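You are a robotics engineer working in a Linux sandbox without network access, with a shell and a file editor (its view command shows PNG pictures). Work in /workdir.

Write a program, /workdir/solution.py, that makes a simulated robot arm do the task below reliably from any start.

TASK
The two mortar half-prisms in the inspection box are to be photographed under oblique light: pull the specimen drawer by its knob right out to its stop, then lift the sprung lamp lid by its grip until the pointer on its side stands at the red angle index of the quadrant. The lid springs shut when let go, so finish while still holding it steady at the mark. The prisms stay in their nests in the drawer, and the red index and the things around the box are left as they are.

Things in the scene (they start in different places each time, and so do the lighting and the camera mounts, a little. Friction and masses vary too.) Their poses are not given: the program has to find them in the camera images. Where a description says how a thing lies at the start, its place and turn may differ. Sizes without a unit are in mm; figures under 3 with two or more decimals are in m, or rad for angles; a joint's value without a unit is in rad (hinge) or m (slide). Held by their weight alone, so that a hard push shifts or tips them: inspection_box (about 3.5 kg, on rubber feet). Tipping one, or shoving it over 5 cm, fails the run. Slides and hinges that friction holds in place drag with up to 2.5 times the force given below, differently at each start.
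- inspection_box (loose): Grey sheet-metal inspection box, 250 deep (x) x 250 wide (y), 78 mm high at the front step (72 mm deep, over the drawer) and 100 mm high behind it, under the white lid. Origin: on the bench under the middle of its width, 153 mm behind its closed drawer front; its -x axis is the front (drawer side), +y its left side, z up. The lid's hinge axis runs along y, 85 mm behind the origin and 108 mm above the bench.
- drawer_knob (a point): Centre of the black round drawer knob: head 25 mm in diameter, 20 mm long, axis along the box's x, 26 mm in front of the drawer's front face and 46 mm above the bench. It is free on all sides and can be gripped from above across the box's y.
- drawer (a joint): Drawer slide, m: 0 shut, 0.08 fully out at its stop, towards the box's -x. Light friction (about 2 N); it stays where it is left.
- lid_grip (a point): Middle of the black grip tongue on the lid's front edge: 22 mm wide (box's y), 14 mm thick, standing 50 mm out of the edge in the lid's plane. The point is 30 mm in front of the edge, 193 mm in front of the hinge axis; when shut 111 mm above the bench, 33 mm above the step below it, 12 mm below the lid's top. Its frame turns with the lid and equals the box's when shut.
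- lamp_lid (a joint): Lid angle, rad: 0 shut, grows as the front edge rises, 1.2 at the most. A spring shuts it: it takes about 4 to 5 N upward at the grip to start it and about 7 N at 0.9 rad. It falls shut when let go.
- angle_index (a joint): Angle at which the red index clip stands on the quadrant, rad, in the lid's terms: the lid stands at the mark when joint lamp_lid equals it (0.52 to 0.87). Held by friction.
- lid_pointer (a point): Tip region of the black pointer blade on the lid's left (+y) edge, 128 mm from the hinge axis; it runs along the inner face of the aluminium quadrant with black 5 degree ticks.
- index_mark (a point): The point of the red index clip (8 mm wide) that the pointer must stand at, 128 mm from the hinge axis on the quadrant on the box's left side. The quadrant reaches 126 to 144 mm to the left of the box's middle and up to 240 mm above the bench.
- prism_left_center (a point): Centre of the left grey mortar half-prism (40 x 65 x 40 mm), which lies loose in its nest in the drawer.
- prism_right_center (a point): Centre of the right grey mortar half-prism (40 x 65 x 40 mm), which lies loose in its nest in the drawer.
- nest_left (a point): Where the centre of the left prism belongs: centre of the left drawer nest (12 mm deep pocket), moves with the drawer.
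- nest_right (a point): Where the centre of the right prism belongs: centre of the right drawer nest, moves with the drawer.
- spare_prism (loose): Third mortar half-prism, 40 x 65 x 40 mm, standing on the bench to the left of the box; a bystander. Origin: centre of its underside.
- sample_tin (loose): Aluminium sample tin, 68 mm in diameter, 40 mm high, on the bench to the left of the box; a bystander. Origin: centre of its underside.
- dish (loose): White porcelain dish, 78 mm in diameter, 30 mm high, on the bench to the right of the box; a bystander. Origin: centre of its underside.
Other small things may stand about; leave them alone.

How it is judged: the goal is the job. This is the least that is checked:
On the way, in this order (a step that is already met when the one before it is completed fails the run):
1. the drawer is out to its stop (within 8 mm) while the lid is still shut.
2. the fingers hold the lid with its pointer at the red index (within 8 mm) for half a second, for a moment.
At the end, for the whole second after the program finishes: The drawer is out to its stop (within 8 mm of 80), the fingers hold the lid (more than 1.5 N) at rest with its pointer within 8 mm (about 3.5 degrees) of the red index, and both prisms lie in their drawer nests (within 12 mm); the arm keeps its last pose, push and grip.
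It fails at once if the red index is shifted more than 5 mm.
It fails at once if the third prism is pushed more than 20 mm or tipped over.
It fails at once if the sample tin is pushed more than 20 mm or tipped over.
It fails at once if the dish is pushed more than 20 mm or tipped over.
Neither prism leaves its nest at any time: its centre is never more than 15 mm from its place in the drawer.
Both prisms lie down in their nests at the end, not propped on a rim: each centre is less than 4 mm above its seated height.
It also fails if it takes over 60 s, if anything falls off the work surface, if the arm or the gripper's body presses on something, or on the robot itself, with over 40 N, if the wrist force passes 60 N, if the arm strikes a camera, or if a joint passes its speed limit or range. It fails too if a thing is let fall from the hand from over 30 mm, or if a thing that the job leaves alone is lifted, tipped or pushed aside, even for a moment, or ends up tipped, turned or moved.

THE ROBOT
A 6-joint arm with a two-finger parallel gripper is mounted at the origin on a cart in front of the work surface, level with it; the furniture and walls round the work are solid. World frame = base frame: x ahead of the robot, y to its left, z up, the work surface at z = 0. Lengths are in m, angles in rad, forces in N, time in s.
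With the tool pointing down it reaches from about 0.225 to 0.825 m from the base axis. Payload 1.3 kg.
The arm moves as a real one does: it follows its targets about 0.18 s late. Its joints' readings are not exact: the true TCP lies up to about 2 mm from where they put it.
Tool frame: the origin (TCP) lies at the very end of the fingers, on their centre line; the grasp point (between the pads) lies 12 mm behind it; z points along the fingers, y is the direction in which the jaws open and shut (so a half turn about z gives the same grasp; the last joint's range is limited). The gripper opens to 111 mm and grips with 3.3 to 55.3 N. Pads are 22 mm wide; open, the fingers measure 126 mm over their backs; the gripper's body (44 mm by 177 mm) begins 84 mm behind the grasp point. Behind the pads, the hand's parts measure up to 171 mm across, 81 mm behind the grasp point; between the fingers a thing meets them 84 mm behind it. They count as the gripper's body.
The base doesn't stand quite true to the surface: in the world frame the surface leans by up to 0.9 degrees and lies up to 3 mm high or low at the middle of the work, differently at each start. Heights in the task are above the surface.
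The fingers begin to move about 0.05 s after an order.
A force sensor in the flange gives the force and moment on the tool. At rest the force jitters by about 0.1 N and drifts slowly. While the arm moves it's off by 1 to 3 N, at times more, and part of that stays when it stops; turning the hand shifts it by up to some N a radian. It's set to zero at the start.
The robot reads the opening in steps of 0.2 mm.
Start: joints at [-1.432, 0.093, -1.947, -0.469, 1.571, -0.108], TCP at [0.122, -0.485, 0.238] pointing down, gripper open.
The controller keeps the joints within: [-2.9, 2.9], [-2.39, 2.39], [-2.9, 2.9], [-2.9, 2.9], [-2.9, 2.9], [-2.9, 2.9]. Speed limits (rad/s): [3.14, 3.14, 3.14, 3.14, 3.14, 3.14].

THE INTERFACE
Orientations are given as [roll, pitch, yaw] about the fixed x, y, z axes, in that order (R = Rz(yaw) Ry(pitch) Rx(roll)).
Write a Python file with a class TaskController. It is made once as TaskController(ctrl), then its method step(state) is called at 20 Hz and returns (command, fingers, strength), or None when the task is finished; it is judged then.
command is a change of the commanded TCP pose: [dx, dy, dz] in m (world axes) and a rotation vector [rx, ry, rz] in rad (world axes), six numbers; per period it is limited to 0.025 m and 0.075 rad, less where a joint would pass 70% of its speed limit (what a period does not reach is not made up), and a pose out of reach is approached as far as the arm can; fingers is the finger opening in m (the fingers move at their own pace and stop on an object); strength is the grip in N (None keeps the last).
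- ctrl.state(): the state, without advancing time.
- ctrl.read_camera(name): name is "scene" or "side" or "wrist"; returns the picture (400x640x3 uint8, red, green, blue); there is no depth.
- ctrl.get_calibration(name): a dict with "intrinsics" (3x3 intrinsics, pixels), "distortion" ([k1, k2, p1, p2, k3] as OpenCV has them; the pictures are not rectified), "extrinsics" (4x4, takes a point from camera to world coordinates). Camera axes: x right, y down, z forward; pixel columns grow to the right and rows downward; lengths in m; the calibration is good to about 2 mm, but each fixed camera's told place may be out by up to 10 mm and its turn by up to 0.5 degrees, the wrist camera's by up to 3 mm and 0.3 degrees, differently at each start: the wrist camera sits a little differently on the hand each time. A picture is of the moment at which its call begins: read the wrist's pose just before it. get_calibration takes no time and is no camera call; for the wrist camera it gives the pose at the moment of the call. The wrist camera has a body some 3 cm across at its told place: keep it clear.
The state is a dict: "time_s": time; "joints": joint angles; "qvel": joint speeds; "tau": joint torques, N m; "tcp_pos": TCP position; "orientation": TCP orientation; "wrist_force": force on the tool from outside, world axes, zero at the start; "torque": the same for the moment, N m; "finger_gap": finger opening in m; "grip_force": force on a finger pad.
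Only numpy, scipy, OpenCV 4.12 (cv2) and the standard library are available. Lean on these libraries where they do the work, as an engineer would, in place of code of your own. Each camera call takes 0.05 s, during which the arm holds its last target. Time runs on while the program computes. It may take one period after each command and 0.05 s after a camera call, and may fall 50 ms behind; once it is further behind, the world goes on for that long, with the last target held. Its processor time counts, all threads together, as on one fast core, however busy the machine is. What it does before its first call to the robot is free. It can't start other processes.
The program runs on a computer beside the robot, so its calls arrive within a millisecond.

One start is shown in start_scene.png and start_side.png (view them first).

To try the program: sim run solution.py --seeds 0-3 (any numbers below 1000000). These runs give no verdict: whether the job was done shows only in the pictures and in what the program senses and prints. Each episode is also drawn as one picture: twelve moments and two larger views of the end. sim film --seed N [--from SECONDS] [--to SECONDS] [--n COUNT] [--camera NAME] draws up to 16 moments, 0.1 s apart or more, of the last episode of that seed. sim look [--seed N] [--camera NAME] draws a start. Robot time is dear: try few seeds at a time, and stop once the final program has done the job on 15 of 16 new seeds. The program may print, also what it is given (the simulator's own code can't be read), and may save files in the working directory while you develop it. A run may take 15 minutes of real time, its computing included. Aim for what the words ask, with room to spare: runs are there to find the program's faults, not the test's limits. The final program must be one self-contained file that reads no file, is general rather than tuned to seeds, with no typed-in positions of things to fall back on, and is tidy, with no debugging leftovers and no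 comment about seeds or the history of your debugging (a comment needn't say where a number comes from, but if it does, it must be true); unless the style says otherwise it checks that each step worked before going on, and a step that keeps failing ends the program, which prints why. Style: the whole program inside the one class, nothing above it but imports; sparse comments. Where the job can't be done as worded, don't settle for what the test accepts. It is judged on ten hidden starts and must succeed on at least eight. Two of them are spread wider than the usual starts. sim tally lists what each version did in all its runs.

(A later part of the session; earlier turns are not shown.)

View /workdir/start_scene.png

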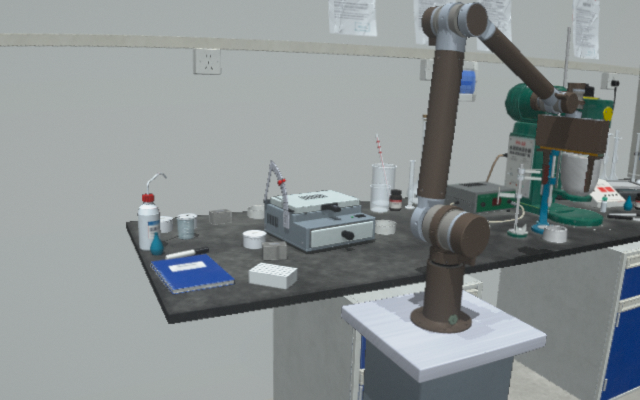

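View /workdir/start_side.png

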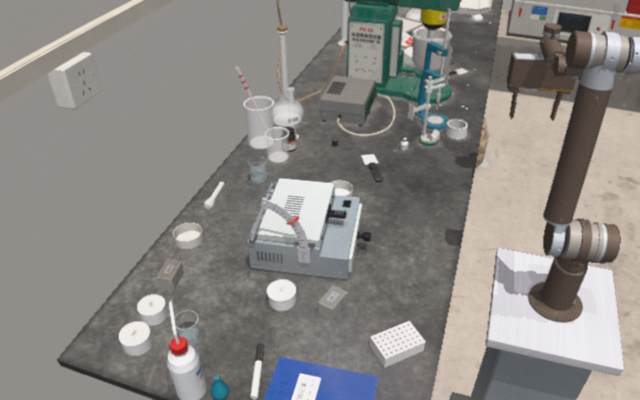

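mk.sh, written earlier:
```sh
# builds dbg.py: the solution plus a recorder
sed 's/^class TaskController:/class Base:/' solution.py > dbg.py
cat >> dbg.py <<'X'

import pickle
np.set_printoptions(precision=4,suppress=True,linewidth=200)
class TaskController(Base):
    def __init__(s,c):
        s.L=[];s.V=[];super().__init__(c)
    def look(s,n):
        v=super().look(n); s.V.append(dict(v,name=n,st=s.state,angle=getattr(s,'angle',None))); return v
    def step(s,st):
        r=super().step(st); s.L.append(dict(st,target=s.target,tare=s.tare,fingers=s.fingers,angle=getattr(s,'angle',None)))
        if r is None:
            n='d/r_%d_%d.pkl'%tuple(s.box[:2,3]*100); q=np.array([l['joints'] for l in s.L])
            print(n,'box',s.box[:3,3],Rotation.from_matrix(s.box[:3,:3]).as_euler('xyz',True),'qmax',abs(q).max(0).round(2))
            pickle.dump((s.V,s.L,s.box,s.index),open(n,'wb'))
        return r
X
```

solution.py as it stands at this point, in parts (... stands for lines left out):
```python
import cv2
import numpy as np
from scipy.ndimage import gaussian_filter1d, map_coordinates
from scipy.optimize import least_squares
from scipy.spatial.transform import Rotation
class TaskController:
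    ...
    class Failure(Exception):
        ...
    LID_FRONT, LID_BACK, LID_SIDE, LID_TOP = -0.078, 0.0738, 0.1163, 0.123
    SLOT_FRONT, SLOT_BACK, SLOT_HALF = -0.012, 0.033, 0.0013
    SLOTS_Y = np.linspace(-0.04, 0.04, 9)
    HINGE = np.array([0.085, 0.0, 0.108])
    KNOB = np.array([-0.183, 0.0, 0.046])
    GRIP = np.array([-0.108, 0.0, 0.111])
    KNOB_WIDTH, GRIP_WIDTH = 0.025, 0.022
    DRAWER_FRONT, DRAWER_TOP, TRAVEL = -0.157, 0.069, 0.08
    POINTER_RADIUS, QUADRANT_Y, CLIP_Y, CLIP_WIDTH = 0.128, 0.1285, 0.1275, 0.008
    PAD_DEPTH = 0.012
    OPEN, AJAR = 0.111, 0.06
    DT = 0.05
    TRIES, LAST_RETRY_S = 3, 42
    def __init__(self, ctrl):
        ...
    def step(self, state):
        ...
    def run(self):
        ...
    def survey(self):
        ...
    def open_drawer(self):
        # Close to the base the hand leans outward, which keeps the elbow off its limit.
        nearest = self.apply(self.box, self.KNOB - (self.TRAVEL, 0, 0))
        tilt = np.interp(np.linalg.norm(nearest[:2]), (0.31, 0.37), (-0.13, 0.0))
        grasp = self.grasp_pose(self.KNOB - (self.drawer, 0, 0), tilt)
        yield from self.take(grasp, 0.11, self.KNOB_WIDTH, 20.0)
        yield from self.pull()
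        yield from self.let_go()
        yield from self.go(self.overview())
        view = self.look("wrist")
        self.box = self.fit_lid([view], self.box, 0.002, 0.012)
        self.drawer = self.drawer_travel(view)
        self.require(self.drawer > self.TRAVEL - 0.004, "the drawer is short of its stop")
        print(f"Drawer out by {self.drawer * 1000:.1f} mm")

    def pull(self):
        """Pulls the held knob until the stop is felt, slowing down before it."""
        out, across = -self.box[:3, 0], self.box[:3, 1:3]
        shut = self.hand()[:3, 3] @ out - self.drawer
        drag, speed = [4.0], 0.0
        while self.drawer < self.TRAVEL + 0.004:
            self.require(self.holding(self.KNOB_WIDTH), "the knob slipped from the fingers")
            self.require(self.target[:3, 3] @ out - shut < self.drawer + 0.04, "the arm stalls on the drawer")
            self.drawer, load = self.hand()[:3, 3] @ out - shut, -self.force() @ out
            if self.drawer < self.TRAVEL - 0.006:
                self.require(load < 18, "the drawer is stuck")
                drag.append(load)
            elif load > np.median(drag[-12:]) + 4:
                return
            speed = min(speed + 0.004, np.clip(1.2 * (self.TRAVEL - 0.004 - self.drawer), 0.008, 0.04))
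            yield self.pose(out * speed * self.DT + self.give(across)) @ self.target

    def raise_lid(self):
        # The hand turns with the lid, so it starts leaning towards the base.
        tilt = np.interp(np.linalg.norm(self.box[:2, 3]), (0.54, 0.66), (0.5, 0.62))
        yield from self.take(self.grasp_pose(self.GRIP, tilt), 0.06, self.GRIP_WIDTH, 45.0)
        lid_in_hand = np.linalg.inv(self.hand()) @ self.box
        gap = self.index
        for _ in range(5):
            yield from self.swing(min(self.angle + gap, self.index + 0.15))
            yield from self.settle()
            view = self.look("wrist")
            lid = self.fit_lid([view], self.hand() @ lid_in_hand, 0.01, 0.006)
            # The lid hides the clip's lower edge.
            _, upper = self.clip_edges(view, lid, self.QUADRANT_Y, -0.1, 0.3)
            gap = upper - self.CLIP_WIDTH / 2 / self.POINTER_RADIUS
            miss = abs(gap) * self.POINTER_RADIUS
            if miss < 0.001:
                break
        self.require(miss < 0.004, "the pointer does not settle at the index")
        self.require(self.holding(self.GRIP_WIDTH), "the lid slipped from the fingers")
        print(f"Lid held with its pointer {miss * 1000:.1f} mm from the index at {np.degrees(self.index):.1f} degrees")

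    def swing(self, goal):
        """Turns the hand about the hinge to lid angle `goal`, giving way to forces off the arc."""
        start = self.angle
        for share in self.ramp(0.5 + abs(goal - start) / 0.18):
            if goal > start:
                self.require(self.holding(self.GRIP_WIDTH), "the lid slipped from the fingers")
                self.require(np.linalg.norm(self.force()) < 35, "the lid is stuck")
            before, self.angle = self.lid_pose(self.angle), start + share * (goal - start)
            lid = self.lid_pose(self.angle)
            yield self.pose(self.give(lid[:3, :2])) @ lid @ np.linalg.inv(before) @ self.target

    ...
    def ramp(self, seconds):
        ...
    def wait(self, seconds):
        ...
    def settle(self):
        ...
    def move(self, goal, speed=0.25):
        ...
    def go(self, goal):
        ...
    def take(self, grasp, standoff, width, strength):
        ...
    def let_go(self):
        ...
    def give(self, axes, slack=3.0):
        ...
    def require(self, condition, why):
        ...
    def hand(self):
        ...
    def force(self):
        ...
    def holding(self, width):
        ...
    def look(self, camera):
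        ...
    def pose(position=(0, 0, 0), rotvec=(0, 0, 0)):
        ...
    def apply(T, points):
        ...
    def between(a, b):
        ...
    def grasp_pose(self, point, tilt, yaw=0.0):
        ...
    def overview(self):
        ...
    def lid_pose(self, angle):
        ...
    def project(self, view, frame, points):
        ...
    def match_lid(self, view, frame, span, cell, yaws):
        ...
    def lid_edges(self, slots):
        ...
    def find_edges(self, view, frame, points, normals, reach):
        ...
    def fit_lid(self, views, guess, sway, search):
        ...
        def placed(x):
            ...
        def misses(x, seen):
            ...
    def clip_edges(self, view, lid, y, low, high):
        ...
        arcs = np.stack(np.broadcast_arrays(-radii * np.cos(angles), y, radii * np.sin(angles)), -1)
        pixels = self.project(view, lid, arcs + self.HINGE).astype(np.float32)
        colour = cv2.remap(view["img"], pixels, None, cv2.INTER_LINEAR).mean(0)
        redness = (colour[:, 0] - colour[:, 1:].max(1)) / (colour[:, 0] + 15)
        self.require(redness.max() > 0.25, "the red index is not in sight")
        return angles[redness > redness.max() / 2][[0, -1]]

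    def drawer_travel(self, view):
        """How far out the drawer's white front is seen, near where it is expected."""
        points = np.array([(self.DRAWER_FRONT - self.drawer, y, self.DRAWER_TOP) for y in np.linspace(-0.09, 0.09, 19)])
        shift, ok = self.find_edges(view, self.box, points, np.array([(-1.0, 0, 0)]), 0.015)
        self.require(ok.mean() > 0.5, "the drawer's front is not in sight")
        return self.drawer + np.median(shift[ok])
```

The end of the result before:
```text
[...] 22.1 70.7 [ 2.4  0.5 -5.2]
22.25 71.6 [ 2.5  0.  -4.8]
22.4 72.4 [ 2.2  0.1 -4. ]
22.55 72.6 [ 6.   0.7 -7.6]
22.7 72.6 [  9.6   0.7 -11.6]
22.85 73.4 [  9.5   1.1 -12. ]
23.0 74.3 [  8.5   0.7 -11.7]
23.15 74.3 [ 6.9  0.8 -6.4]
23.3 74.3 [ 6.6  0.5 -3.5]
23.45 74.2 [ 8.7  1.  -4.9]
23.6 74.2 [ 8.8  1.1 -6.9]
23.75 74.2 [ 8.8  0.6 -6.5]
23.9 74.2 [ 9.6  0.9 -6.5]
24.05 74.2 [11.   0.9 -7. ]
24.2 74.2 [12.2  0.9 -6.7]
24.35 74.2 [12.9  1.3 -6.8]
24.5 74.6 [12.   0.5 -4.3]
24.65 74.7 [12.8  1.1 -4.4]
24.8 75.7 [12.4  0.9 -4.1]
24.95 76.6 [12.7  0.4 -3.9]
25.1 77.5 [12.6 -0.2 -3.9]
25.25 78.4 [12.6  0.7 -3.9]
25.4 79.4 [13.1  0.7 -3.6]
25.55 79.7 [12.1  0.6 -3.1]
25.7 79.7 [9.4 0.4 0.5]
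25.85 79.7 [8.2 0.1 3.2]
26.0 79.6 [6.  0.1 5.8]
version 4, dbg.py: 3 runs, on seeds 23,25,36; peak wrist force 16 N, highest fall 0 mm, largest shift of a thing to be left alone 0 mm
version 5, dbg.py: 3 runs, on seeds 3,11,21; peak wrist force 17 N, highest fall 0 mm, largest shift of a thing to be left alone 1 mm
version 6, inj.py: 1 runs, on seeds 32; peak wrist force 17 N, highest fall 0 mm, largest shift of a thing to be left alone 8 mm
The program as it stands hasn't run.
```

```bash
cd /workdir; python3 - <<'E'
s=open('solution.py').read()
i=s.index("    def pull(");j=s.index("    def raise_lid")
s=s[:i]+'''    def pull(self):
        """Pulls until the drawer resists or the knob slips; gently, since the box slides easily."""
        out, across = -self.box[:3, 0], self.box[:3, 1:3]
        shut = self.hand()[:3, 3] @ out - self.drawer
        loads, speed = [4.0] * 20, 0.0
        while self.drawer < self.TRAVEL + 0.003 and self.holding(self.KNOB_WIDTH):
            self.drawer, load = self.hand()[:3, 3] @ out - shut, -self.force() @ out
            limit = np.median(loads[-30:]) + 2.5 if self.drawer > self.TRAVEL - 0.003 else np.inf
            stalled = (self.target - self.hand())[:3, 3] @ out > 0.04
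            if load > min(limit, 9.5) or stalled:
                return
            loads.append(load)
            speed = min(speed + 0.004, np.clip(1.2 * (self.TRAVEL - 0.004 - self.drawer), 0.006, 0.035))
            yield self.pose(out * speed * self.DT + self.give(across)) @ self.target

'''+s[j:]
s=s.replace("self.drawer = self.drawer_travel(view)","self.drawer = self.drawer_travel(view, self.fit_lid([view], self.box, 0.02, 0.006))")
s=s.replace("def drawer_travel(self, view):","def drawer_travel(self, view, box):").replace("self.find_edges(view, self.box, points, np.array","self.find_edges(view, box, points, np.array")
s=s.replace("return self.drawer + np.median(shift[ok])","return max(0.0, self.drawer + np.median(shift[ok]))")
s=s.replace("self.require(np.linalg.norm(self.force()) < 35","self.require(np.linalg.norm(self.force()) < 30")
open('solution.py','w').write(s)
E
sh mk.sh; sed 's/^class TaskController(Base)/class Rec(Base)/' dbg.py > inj.py; cat >> inj.py <<'E'
class TaskController(Rec):
    done=False
    def force(s):
        if not s.done and s.drawer>.02:
            s.done=True; return s.box[:3,0]*12
        return super().force()
E
sim run inj.py --seeds 32; sim tally | tail -2; cat solution.py
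```

```text
seed 32: ran (33.9 s)
  peaks (forces smoothed over 0.04 s; joint_speed as a share of its limit): {'wrist_N': 15.32, 'joint_speed': 0.57}
  printed:
    0.94 0.87 1.0 1.0 Drawer out by 79.0 mm
    0.61 0.61 Lid held with its pointer 0.2 mm from the index at 43.7 degrees
    d/r_61_-1.pkl box [ 0.6123 -0.0167  0.0049] [ 0.065  -0.1695 -8.4873] qmax [1.45 0.6  2.62 2.08 1.96 0.65]
seed 32 drawn, picture: /workdir/pics/film_14_32.png
1 run
version 7, inj.py: 1 runs, on seeds 32; peak wrist force 15 N, highest fall 0 mm, largest shift of a thing to be left alone 0 mm
The program as it stands hasn't run.
import cv2
import numpy as np
from scipy.ndimage import gaussian_filter1d, map_coordinates
from scipy.optimize import least_squares
from scipy.spatial.transform import Rotation


class TaskController:
    """Pulls the specimen drawer to its stop, then holds the lamp lid at the red index.

    Poses are 4x4 matrices. The lid's frame equals the box's when the lid is shut.
    """

    class Failure(Exception):
        pass

    # Shape of the box, in its own frame.
    LID_FRONT, LID_BACK, LID_SIDE, LID_TOP = -0.078, 0.0738, 0.1163, 0.123
    SLOT_FRONT, SLOT_BACK, SLOT_HALF = -0.012, 0.033, 0.0013
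    SLOTS_Y = np.linspace(-0.04, 0.04, 9)
    HINGE = np.array([0.085, 0.0, 0.108])
    KNOB = np.array([-0.183, 0.0, 0.046])
    GRIP = np.array([-0.108, 0.0, 0.111])
    KNOB_WIDTH, GRIP_WIDTH = 0.025, 0.022
    DRAWER_FRONT, DRAWER_TOP, TRAVEL = -0.157, 0.069, 0.08
    POINTER_RADIUS, QUADRANT_Y, CLIP_Y, CLIP_WIDTH = 0.128, 0.1285, 0.1275, 0.008

    PAD_DEPTH = 0.012
    OPEN, AJAR = 0.111, 0.06
    DT = 0.05
    TRIES, LAST_RETRY_S = 3, 42

    def __init__(self, ctrl):
        self.ctrl = ctrl
        self.state = ctrl.state()
        self.target = self.hand()
        self.fingers, self.strength = self.OPEN, 20.0
        self.tare = np.zeros(3)
        self.engaged = False
        self.box = self.index = None
        self.drawer = self.angle = 0.0
        self.script = self.run()

    def step(self, state):
        self.state = state
        try:
            target = next(self.script, None)
        except self.Failure as why:
            print(f"Stopped: {why}")
            return None
        if target is None:
            return None
        command, self.target = self.between(self.target, target), target
        return command, self.fingers, self.strength

    # ---- the job: generators that yield one hand pose per period ----

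    def run(self):
        x, y, z = self.target[:3, 3]
        yield from self.move(self.pose((-0.15 * x, -0.15 * y, 0.4 - z)) @ self.target)
        for stage in (self.survey, self.open_drawer, self.raise_lid):
            for attempt in range(1, self.TRIES + 1):
                try:
                    yield from stage()
                    break
                except self.Failure as why:
                    yield from self.let_go()
                    if attempt == self.TRIES or self.state["time_s"] > self.LAST_RETRY_S:
                        raise
                    print(f"Trying again: {why}")

    def survey(self):
        """Finds the box with the side camera, then measures it and the index from close by."""
        reach, yaws = self.pose((0.6, 0, 0)), np.arange(-1.4, 1.4, 0.07)
        score, self.box = self.match_lid(self.look("side"), reach, 0.52, 0.005, yaws)
        self.require(score > 0.5, "the side camera does not show the box")
        yield from self.go(self.overview())
        above = self.look("wrist")
        score, self.box = self.match_lid(above, self.box, 0.24, 0.003, np.arange(-0.24, 0.25, 0.03))
        self.require(score > 0.5, "the wrist camera does not show the box")
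        yield from self.go(self.grasp_pose((-0.09, -0.05, 0.27), 0.6, 0.55))
        aslant = self.look("wrist")
        self.box = self.fit_lid([above, aslant], self.box, 0.003, 0.012)
        lid = self.fit_lid([aslant], self.box, 0.01, 0.006)
        self.index = np.mean(self.clip_edges(aslant, lid, self.CLIP_Y, 0.35, 1.05))

    def open_drawer(self):
        # Close to the base the hand leans outward, which keeps the elbow off its limit.
        nearest = self.apply(self.box, self.KNOB - (self.TRAVEL, 0, 0))
        tilt = np.interp(np.linalg.norm(nearest[:2]), (0.31, 0.37), (-0.13, 0.0))
        grasp = self.grasp_pose(self.KNOB - (self.drawer, 0, 0), tilt)
        yield from self.take(grasp, 0.11, self.KNOB_WIDTH, 20.0)
        yield from self.pull()
        yield from self.let_go()
        yield from self.go(self.overview())
        view = self.look("wrist")
        self.box = self.fit_lid([view], self.box, 0.002, 0.012)
        self.drawer = self.drawer_travel(view, self.fit_lid([view], self.box, 0.02, 0.006))
        self.require(self.drawer > self.TRAVEL - 0.004, "the drawer is short of its stop")
        print(f"Drawer out by {self.drawer * 1000:.1f} mm")

    def pull(self):
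        """Pulls until the drawer resists or the knob slips; gently, since the box slides easily."""
        out, across = -self.box[:3, 0], self.box[:3, 1:3]
        shut = self.hand()[:3, 3] @ out - self.drawer
        loads, speed = [4.0] * 20, 0.0
        while self.drawer < self.TRAVEL + 0.003 and self.holding(self.KNOB_WIDTH):
            self.drawer, load = self.hand()[:3, 3] @ out - shut, -self.force() @ out
            limit = np.median(loads[-30:]) + 2.5 if self.drawer > self.TRAVEL - 0.003 else np.inf
            stalled = (self.target - self.hand())[:3, 3] @ out > 0.04
            if load > min(limit, 9.5) or stalled:
                return
            loads.append(load)
            speed = min(speed + 0.004, np.clip(1.2 * (self.TRAVEL - 0.004 - self.drawer), 0.006, 0.035))
            yield self.pose(out * speed * self.DT + self.give(across)) @ self.target

    def raise_lid(self):
        # The hand turns with the lid, so it starts leaning towards the base.
        tilt = np.interp(np.linalg.norm(self.box[:2, 3]), (0.54, 0.66), (0.5, 0.62))
        yield from self.take(self.grasp_pose(self.GRIP, tilt), 0.06, self.GRIP_WIDTH, 45.0)
        lid_in_hand = np.linalg.inv(self.hand()) @ self.box
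        gap = self.index
        for _ in range(5):
            yield from self.swing(min(self.angle + gap, self.index + 0.15))
            yield from self.settle()
            view = self.look("wrist")
            lid = self.fit_lid([view], self.hand() @ lid_in_hand, 0.01, 0.006)
            # The lid hides the clip's lower edge.
            _, upper = self.clip_edges(view, lid, self.QUADRANT_Y, -0.1, 0.3)
            gap = upper - self.CLIP_WIDTH / 2 / self.POINTER_RADIUS
            miss = abs(gap) * self.POINTER_RADIUS
            if miss < 0.001:
                break
        self.require(miss < 0.004, "the pointer does not settle at the index")
        self.require(self.holding(self.GRIP_WIDTH), "the lid slipped from the fingers")
        print(f"Lid held with its pointer {miss * 1000:.1f} mm from the index at {np.degrees(self.index):.1f} degrees")

    def swing(self, goal):
        """Turns the hand about the hinge to lid angle `goal`, giving way to forces off the arc."""
        start = self.angle
        for share in self.ramp(0.5 + abs(goal - start) / 0.18):
            if goal > start:
                self.require(self.holding(self.GRIP_WIDTH), "the lid slipped from the fingers")
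                self.require(np.linalg.norm(self.force()) < 30, "the lid is stuck")
            before, self.angle = self.lid_pose(self.angle), start + share * (goal - start)
            lid = self.lid_pose(self.angle)
            yield self.pose(self.give(lid[:3, :2])) @ lid @ np.linalg.inv(before) @ self.target

    # ---- motion ----

    def ramp(self, seconds):
        return (1 - np.cos(np.linspace(0, np.pi, int(seconds / self.DT) + 2)[1:])) / 2

    def wait(self, seconds):
        for _ in range(round(seconds / self.DT)):
            yield self.target

    def settle(self):
        yield from self.wait(0.6)
        for _ in range(5):
            before = self.hand()
            yield from self.wait(0.4)
            if np.linalg.norm(self.between(before, self.hand())[:3]) < 0.0001:
                return

    def move(self, goal, speed=0.25):
        start, change = self.target, self.between(self.target, goal)
        for share in self.ramp(0.25 + max(np.linalg.norm(change[:3]) / speed, np.linalg.norm(change[3:]) / 0.8)):
            turned = self.pose(rotvec=share * change[3:]) @ start
            turned[:3, 3] = start[:3, 3] + share * change[:3]
            yield turned

    def go(self, goal):
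        """Moves through free space and makes up for any offset left on arrival."""
        for tolerance in (0.003, 0.004, 0.008):
            yield from self.move(goal)
            yield from self.wait(0.6)
            miss = self.between(self.hand(), goal)
            if max(np.linalg.norm(miss[:3]), 0.25 * np.linalg.norm(miss[3:])) < tolerance:
                return
            self.target = self.hand()
        raise self.Failure("the arm does not reach its target")

    def take(self, grasp, standoff, width, strength):
        """Moves in along the fingers and closes on a part `width` wide, letting it centre the hand."""
        self.fingers = self.AJAR
        yield from self.go(grasp @ self.pose((0, 0, -standoff)))
        self.engaged, self.tare = True, self.state["wrist_force"]
        for target in self.move(grasp, 0.08):
            self.require(np.linalg.norm(self.force()) < 14, "the fingers met something on the way in")
            yield target
        yield from self.wait(0.5)
        self.strength, self.tare = 8.0, self.state["wrist_force"]
        for tick in range(32):
            self.fingers = np.interp(tick, (0, 19), (width + 0.02, width - 0.015))
            self.strength = np.interp(tick, (20, 31), (8.0, strength))
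            yield self.pose(self.give(grasp[:3, 1:2], 1.5)) @ self.target
        self.require(self.holding(width), "the fingers did not close on the part")

    def let_go(self):
        """Lowers the lid if it is held, eases off, opens the fingers and backs away."""
        if self.angle > 0 and self.holding(self.GRIP_WIDTH):
            yield from self.swing(0.0)
        if self.engaged:
            for _ in range(14):
                yield self.pose(self.give(self.box[:3, :3], 2.5)) @ self.target
            self.fingers = self.AJAR
            yield from self.wait(0.6)
            yield from self.move(self.target @ self.pose((0, 0, -0.11)))
        self.fingers, self.engaged, self.angle = self.OPEN, False, 0.0

    def give(self, axes, slack=3.0):
        """One period's yielding to the force along the columns of `axes`."""
        load = self.force() @ axes
        return axes @ np.clip(0.001 * (load - np.clip(load, -slack, slack)), -0.012, 0.012) * self.DT

    # ---- sensing ----

    def require(self, condition, why):
        if not condition:
            raise self.Failure(why)

    def hand(self):
        return self.pose(self.state["tcp_pos"], Rotation.from_euler("xyz", self.state["orientation"]).as_rotvec())

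    def force(self):
        return np.subtract(self.state["wrist_force"], self.tare)

    def holding(self, width):
        return abs(self.state["finger_gap"] - width) < 0.004 and self.state["grip_force"] > 5

    def look(self, camera):
        cal = self.ctrl.get_calibration(camera)
        return {"K": np.array(cal["intrinsics"]), "D": cal["distortion"], "T": np.array(cal["extrinsics"]),
                "img": self.ctrl.read_camera(camera)}

    # ---- geometry ----

    @staticmethod
    def pose(position=(0, 0, 0), rotvec=(0, 0, 0)):
        T = np.eye(4)
        T[:3, :3], T[:3, 3] = Rotation.from_rotvec(rotvec).as_matrix(), position
        return T

    @staticmethod
    def apply(T, points):
        return points @ T[:3, :3].T + T[:3, 3]

    @staticmethod
    def between(a, b):
        return np.r_[b[:3, 3] - a[:3, 3], Rotation.from_matrix(b[:3, :3] @ a[:3, :3].T).as_rotvec()]

    def grasp_pose(self, point, tilt, yaw=0.0):
        """Hand pose with the pads at a point of the box, fingers down and `tilt` towards its back."""
        turn = Rotation.from_euler("xyz", (np.pi, -tilt, yaw)).as_rotvec()
        return self.box @ self.pose(point, turn) @ self.pose((0, 0, self.PAD_DEPTH))

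    def overview(self):
        return self.grasp_pose((-0.15, 0, 0.29), 0.38)

    def lid_pose(self, angle):
        return self.box @ self.pose(self.HINGE, (0, angle, 0)) @ self.pose(-self.HINGE)

    def project(self, view, frame, points):
        """Pixels of points given in `frame`."""
        p = self.apply(np.linalg.inv(view["T"]) @ frame, points)
        xy = p[..., :2] / np.maximum(p[..., 2:], 1e-3)
        r2 = np.minimum((xy ** 2).sum(-1, keepdims=True), 2.0)
        k1, k2, _, _, k3 = view["D"]
        return xy * (1 + r2 * (k1 + r2 * (k2 + r2 * k3))) * np.diag(view["K"])[:2] + view["K"][:2, 2]

    # ---- vision ----

    def match_lid(self, view, frame, span, cell, yaws):
        """Best match of the shut lid in a top view of +-span about `frame`: (score, pose)."""
        axis = np.arange(-span, span, cell)
        grid = np.stack(np.meshgrid(axis, axis, [self.LID_TOP], indexing="ij"), -1)[:, :, 0]
        pixels = self.project(view, frame, grid).astype(np.float32)
        top = cv2.remap(view["img"].min(2), pixels, None, cv2.INTER_LINEAR).astype(np.float32) ** 2
        half = int(0.16 / cell)
        a, b = np.mgrid[-half:half + 1, -half:half + 1] * cell
        found = []
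        for yaw in yaws:
            x, y = a * np.cos(yaw) + b * np.sin(yaw), b * np.cos(yaw) - a * np.sin(yaw)
            lid = (x > self.LID_FRONT) & (x < self.LID_BACK) & (abs(y) < self.LID_SIDE)
            scores = cv2.matchTemplate(top, lid.astype(np.float32), cv2.TM_CCOEFF_NORMED)
            scores[top[half:-half, half:-half] == 0] = 0
            _, score, _, (col, row) = cv2.minMaxLoc(scores)
            found.append((score, axis[row + half], axis[col + half], yaw))
        score, x, y, yaw = max(found)
        return score, frame @ self.pose((x, y, 0), (0, 0, yaw))

    def lid_edges(self, slots):
        """Points on the lid's edges, and the direction from light to dark at each."""
        rows = []
        for side in (-1, 1):
            rows += [(x, side * self.LID_SIDE, 0, side) for x in np.linspace(-0.07, 0.064, 20)]
            for y in side * np.linspace(0.005, 0.107, 12):
                rows += [(self.LID_BACK, y, 1, 0), (self.LID_FRONT, y, -1, 0)]
        if slots:
            for y in self.SLOTS_Y:
                rows += [(self.SLOT_FRONT, y, 1, 0), (self.SLOT_BACK, y, -1, 0)]
                rows += [(x, y - side * self.SLOT_HALF, 0, side) for x in (-0.008, 0.024) for side in (-1, 1)]
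        rows = np.array(rows)
        return np.insert(rows[:, :2], 2, self.LID_TOP, 1), np.insert(rows[:, 2:], 2, 0, 1)

    def find_edges(self, view, frame, points, normals, reach):
        """Distance along each normal to the sharpest fall in brightness, and whether there is one."""
        steps = np.arange(-reach - 0.002, reach + 0.002, 0.00025)
        uv = self.project(view, frame, points[:, None] + normals[:, None] * steps[:, None])
        profile = map_coordinates(view["img"][..., 1], [uv[..., 1], uv[..., 0]], float, 1, cval=np.nan)
        fall = -gaussian_filter1d(profile, 2.0, order=1)[:, 8:-8]
        return steps[8:-8][fall.argmax(1)], fall.max(1) > 3.0

    def fit_lid(self, views, guess, sway, search):
        """Lid pose fitted to its edges; the guess may be out by `sway` in tilt and `search` in place."""
        def placed(x):
            return guess @ self.pose(x[:3], x[3:])

        def misses(x, seen):
            frame = placed(x)
            return np.concatenate([((self.project(v, frame, p) - uv) * n).sum(1) for v, p, uv, n in seen])

        x = np.zeros(6)
        spread = np.array([0.02, 0.02, 0.02, sway, sway, 0.2])
        for reach in (search, 0.006, 0.004, 0.002):
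            points, normals = self.lid_edges(slots=reach < 0.005)
            frame, seen = placed(x), []
            for view in views:
                shift, ok = self.find_edges(view, frame, points, normals, reach)
                hits = (points + normals * shift[:, None])[ok]
                uv = self.project(view, frame, hits)
                along = self.project(view, frame, hits + np.cross(normals[ok], (0, 0, 0.001))) - uv
                across = along[:, ::-1] * (1, -1) / np.linalg.norm(along, axis=1, keepdims=True)
                seen.append((view, points[ok], uv, across))
            x = least_squares(lambda x: np.r_[np.arcsinh(3 * misses(x, seen)) / 3, x / spread], x,
                              x_scale=0.01, max_nfev=15).x
        agreement = (abs(misses(x, seen)) < 1.5).sum() / (len(points) * len(views))
        self.require(agreement > 0.35, "the lid's outline does not fit the picture")
        return placed(x)

    def clip_edges(self, view, lid, y, low, high):
        """Angles above the lid of the red clip's lower and upper edges, read in the plane at `y`."""
        angles, radii = np.arange(low, high, 0.001), np.linspace(0.118, 0.136, 10)[:, None]
        arcs = np.stack(np.broadcast_arrays(-radii * np.cos(angles), y, radii * np.sin(angles)), -1)
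        pixels = self.project(view, lid, arcs + self.HINGE).astype(np.float32)
        colour = cv2.remap(view["img"], pixels, None, cv2.INTER_LINEAR).mean(0)
        redness = (colour[:, 0] - colour[:, 1:].max(1)) / (colour[:, 0] + 15)
        self.require(redness.max() > 0.25, "the red index is not in sight")
        return angles[redness > redness.max() / 2][[0, -1]]

    def drawer_travel(self, view, box):
        """How far out the drawer's white front is seen, near where it is expected."""
        points = np.array([(self.DRAWER_FRONT - self.drawer, y, self.DRAWER_TOP) for y in np.linspace(-0.09, 0.09, 19)])
        shift, ok = self.find_edges(view, box, points, np.array([(-1.0, 0, 0)]), 0.015)
        self.require(ok.mean() > 0.5, "the drawer's front is not in sight")
        return max(0.0, self.drawer + np.median(shift[ok]))
```

```bash
cd /workdir; sed 's/^class TaskController(Base)/class Rec(Base)/' dbg.py > inj.py; cat >> inj.py <<'E'
class TaskController(Rec):
    done=0
    def force(s):
        if s.done<2 and s.drawer>.02:
            s.done+=1; return s.box[:3,0]*12
        return super().force()
E
sim run inj.py --seeds 32; sim tally | tail -2
```

```text
seed 32: ran (41.1 s)
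  peaks (forces smoothed over 0.04 s; joint_speed as a share of its limit): {'wrist_N': 15.31, 'joint_speed': 0.57}
  printed:
    0.94 0.87 1.0 1.0 Trying again: the drawer is short of its stop
    1.0 1.0 Drawer out by 78.2 mm
    0.57 0.57 Lid held with its pointer 0.1 mm from the index at 43.7 degrees
    d/r_61_-1.pkl box [ 0.6116 -0.0163  0.0049] [ 0.0894 -0.1966 -8.7293] qmax [1.45 0.6  2.58 2.08 1.96 0.65]
seed 32 drawn, picture: /workdir/pics/film_15_32.png
1 run
version 8, inj.py: 1 runs, on seeds 32; peak wrist force 15 N, highest fall 0 mm, largest shift of a thing to be left alone 1 mm
The program as it stands hasn't run.
```

```bash
cd /workdir; sim run solution.py --seeds 500-507; sim tally | tail -2
```

```text
seed 500: ran (33.55 s)
  peaks (forces smoothed over 0.04 s; joint_speed as a share of its limit): {'wrist_N': 16.3, 'joint_speed': 0.57}
  printed:
    Drawer out by 79.3 mm
    Lid held with its pointer 0.4 mm from the index at 39.7 degrees
seed 501: ran (34.5 s)
  peaks (forces smoothed over 0.04 s; joint_speed as a share of its limit): {'wrist_N': 16.24, 'joint_speed': 0.54}
  printed:
    Drawer out by 79.5 mm
    Lid held with its pointer 0.0 mm from the index at 47.4 degrees
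seed 502: ran (33.7 s)
  peaks (forces smoothed over 0.04 s; joint_speed as a share of its limit): {'wrist_N': 15.08, 'joint_speed': 0.53}
  printed:
    Drawer out by 79.6 mm
    Lid held with its pointer 0.2 mm from the index at 40.1 degrees
seed 503: ran (34.55 s)
  peaks (forces smoothed over 0.04 s; joint_speed as a share of its limit): {'wrist_N': 16.76, 'joint_speed': 0.55}
  printed:
    Drawer out by 79.3 mm
    Lid held with its pointer 0.0 mm from the index at 48.2 degrees
seed 504: ran (35.35 s)
  peaks (forces smoothed over 0.04 s; joint_speed as a share of its limit): {'wrist_N': 14.78, 'joint_speed': 0.49}
  printed:
    Drawer out by 79.3 mm
    Lid held with its pointer 0.1 mm from the index at 48.3 degrees
seed 505: ran (32.3 s)
  peaks (forces smoothed over 0.04 s; joint_speed as a share of its limit): {'wrist_N': 15.46, 'joint_speed': 0.5}
  printed:
    Drawer out by 79.6 mm
    Lid held with its pointer 0.5 mm from the index at 45.9 degrees
seed 506: ran (34.0 s)
  peaks (forces smoothed over 0.04 s; joint_speed as a share of its limit): {'wrist_N': 17.18, 'joint_speed': 0.56}
  printed:
    Drawer out by 79.1 mm
    Lid held with its pointer 0.0 mm from the index at 41.1 degrees
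seed 507: ran (31.15 s)
  peaks (forces smoothed over 0.04 s; joint_speed as a share of its limit): {'wrist_N': 10.97, 'joint_speed': 0.57}
  printed:
    Drawer out by 79.6 mm
    Lid held with its pointer 0.5 mm from the index at 30.5 degrees
seed 500 drawn, picture: /workdir/pics/film_23_500.png
seed 501 drawn, picture: /workdir/pics/film_23_501.png
seed 502 drawn, picture: /workdir/pics/film_23_502.png
seed 503 drawn, picture: /workdir/pics/film_23_503.png
seed 504 drawn, picture: /workdir/pics/film_23_504.png
seed 505 drawn, picture: /workdir/pics/film_23_505.png
seed 506 drawn, picture: /workdir/pics/film_23_506.png
seed 507 drawn, picture: /workdir/pics/film_23_507.png
8 run
version 8, inj.py: 1 runs, on seeds 32; peak wrist force 15 N, highest fall 0 mm, largest shift of a thing to be left alone 1 mm
version 9, solution.py as it stands: 8 runs, on seeds 500-507; peak wrist force 17 N, highest fall 0 mm, largest shift of a thing to be left alone 1 mm
```

```bash
cd /workdir; sim run solution.py --seeds 508-515 | grep -v drawn; sim tally | tail -1; python3 -c "
import cv2,numpy as np,glob
I=[]
for s in range(500,516):
    a=cv2.imread(glob.glob(f'pics/film_*_{s}.png')[0]); t=np.hstack([cv2.resize(a[790:920,0:80],(200,325)),cv2.resize(a[760:1010,790:1090],(390,325))]); cv2.putText(t,str(s),(205,20),0,.7,(0,255,255),2); I.append(t)
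I+=[I[0]*0]*2
cv2.imwrite('m.png',np.vstack([np.hstack(I[i:i+3]) for i in range(0,18,3)]))"
```

View /workdir/m.png

```text
seed 508: ran (33.1 s)
  peaks (forces smoothed over 0.04 s; joint_speed as a share of its limit): {'wrist_N': 13.88, 'joint_speed': 0.54}
  printed:
    Drawer out by 79.1 mm
    Lid held with its pointer 0.5 mm from the index at 36.6 degrees
seed 509: ran (34.95 s)
  peaks (forces smoothed over 0.04 s; joint_speed as a share of its limit): {'wrist_N': 12.28, 'joint_speed': 0.54}
  printed:
    Drawer out by 79.5 mm
    Lid held with its pointer 0.4 mm from the index at 49.5 degrees
seed 510: ran (33.1 s, 0.05 s of it while the program computed)
  peaks (forces smoothed over 0.04 s; joint_speed as a share of its limit): {'wrist_N': 11.2, 'joint_speed': 0.5}
  printed:
    Drawer out by 79.0 mm
    Lid held with its pointer 0.0 mm from the index at 29.9 degrees
seed 511: ran (53.65 s)
  peaks (forces smoothed over 0.04 s; joint_speed as a share of its limit): {'wrist_N': 16.28, 'joint_speed': 0.46}
  printed:
    Drawer out by 79.5 mm
    Trying again: the lid's outline does not fit the picture
    Lid held with its pointer 0.1 mm from the index at 41.9 degrees
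seed 512: ran (32.85 s)
  peaks (forces smoothed over 0.04 s; joint_speed as a share of its limit): {'wrist_N': 15.66, 'joint_speed': 0.54}
  printed:
    Drawer out by 79.6 mm
    Lid held with its pointer 0.0 mm from the index at 34.3 degrees
seed 513: ran (33.5 s)
  peaks (forces smoothed over 0.04 s; joint_speed as a share of its limit): {'wrist_N': 17.82, 'joint_speed': 0.53}
  printed:
    Drawer out by 79.5 mm
    Lid held with its pointer 0.1 mm from the index at 33.1 degrees
seed 514: ran (34.1 s)
  peaks (forces smoothed over 0.04 s; joint_speed as a share of its limit): {'wrist_N': 15.53, 'joint_speed': 0.54}
  printed:
    Drawer out by 79.1 mm
    Lid held with its pointer 0.0 mm from the index at 45.9 degrees
seed 515: ran (32.3 s)
  peaks (forces smoothed over 0.04 s; joint_speed as a share of its limit): {'wrist_N': 17.03, 'joint_speed': 0.49}
  printed:
    Drawer out by 79.3 mm
    Lid held with its pointer 0.5 mm from the index at 44.7 degrees
8 run
version 9, solution.py as it stands: 16 runs, on seeds 500-515; peak wrist force 18 N, highest fall 0 mm, largest shift of a thing to be left alone 2 mm
```

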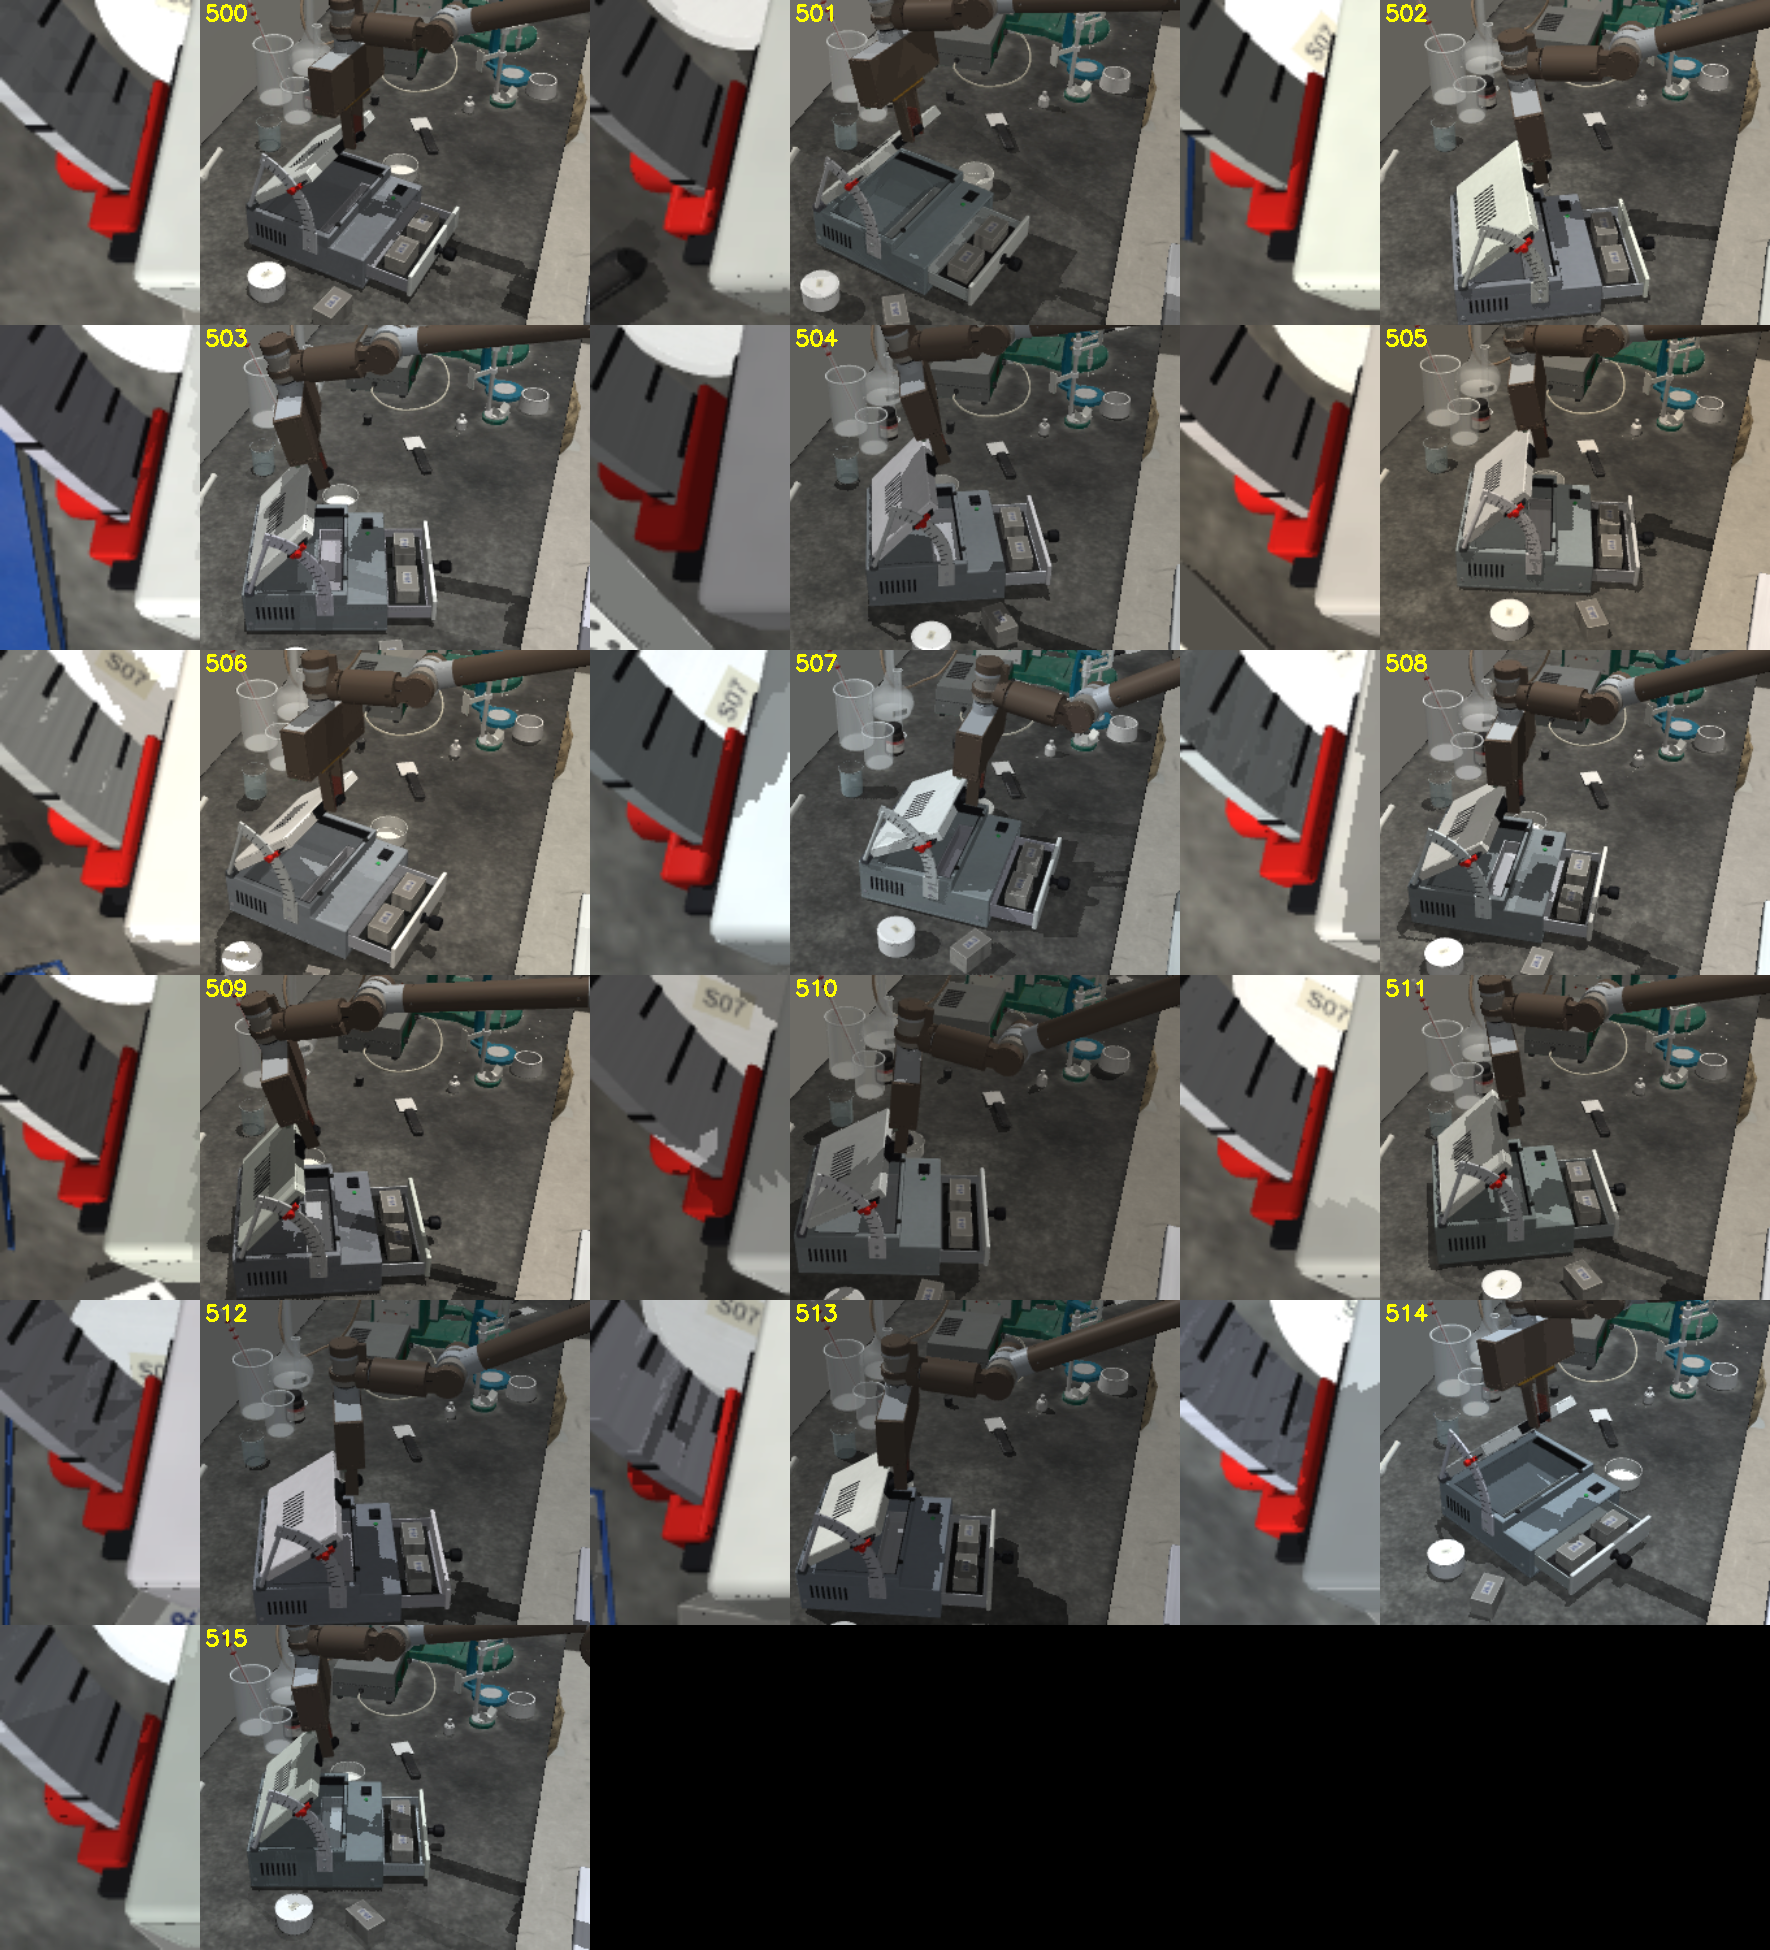

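```bash
cd /workdir; f=$(sim film --seed 511 --from 25 --to 41 --n 9 --camera wrist | awk '{print $NF}'); cp $f pics/r511.png; mkdir -p dev; mv p0.py p1.py a.py b.py c.py e.py f.py g.py h.py h2.py k.py u.py pl.py dbg.py inj.py mk.sh d old m.png z.png k.png w0.png dev/; ls; sim tally | tail -1
```

View /workdir/pics/r511.png

```text
dev
pics
solution.py
start_scene.png
start_side.png
version 9, solution.py as it stands: 16 runs, on seeds 500-515; peak wrist force 18 N, highest fall 0 mm, largest shift of a thing to be left alone 2 mm
```

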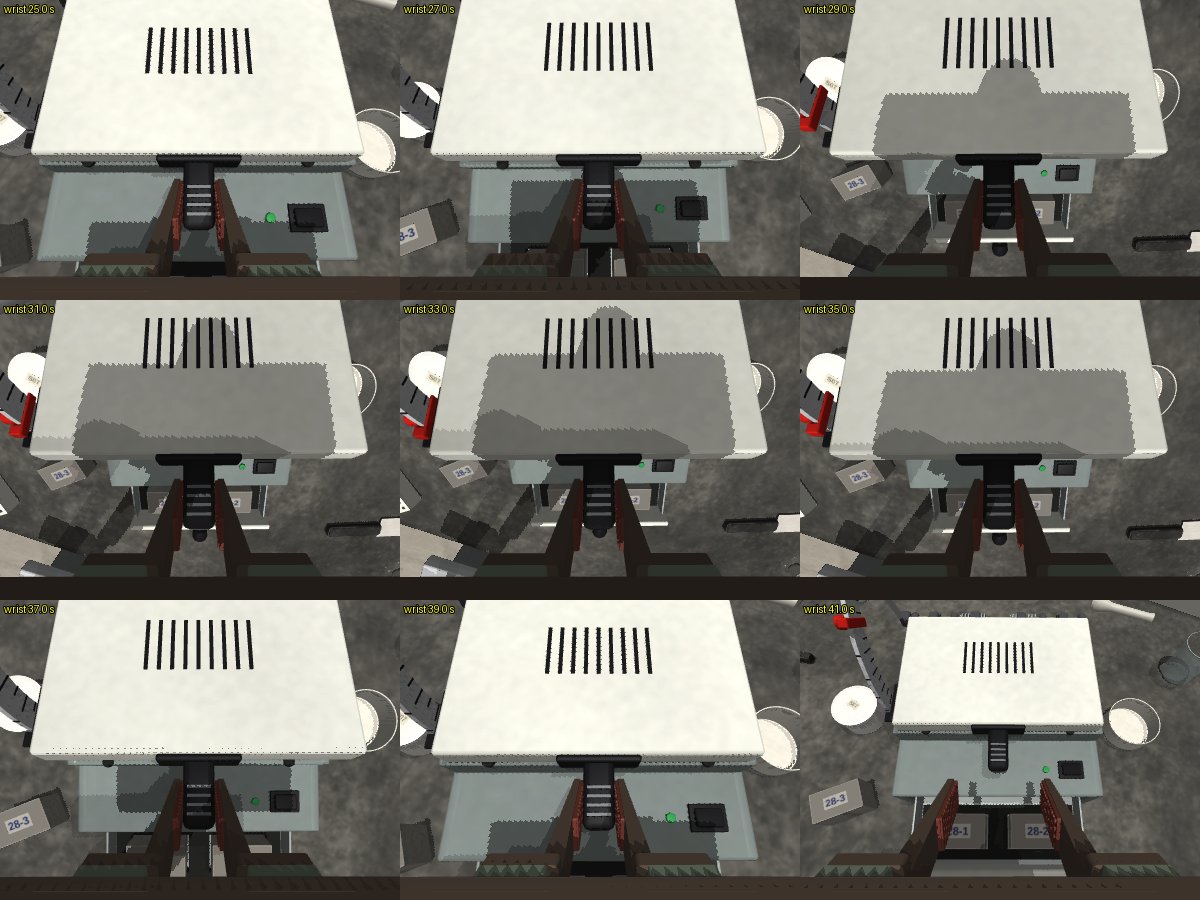

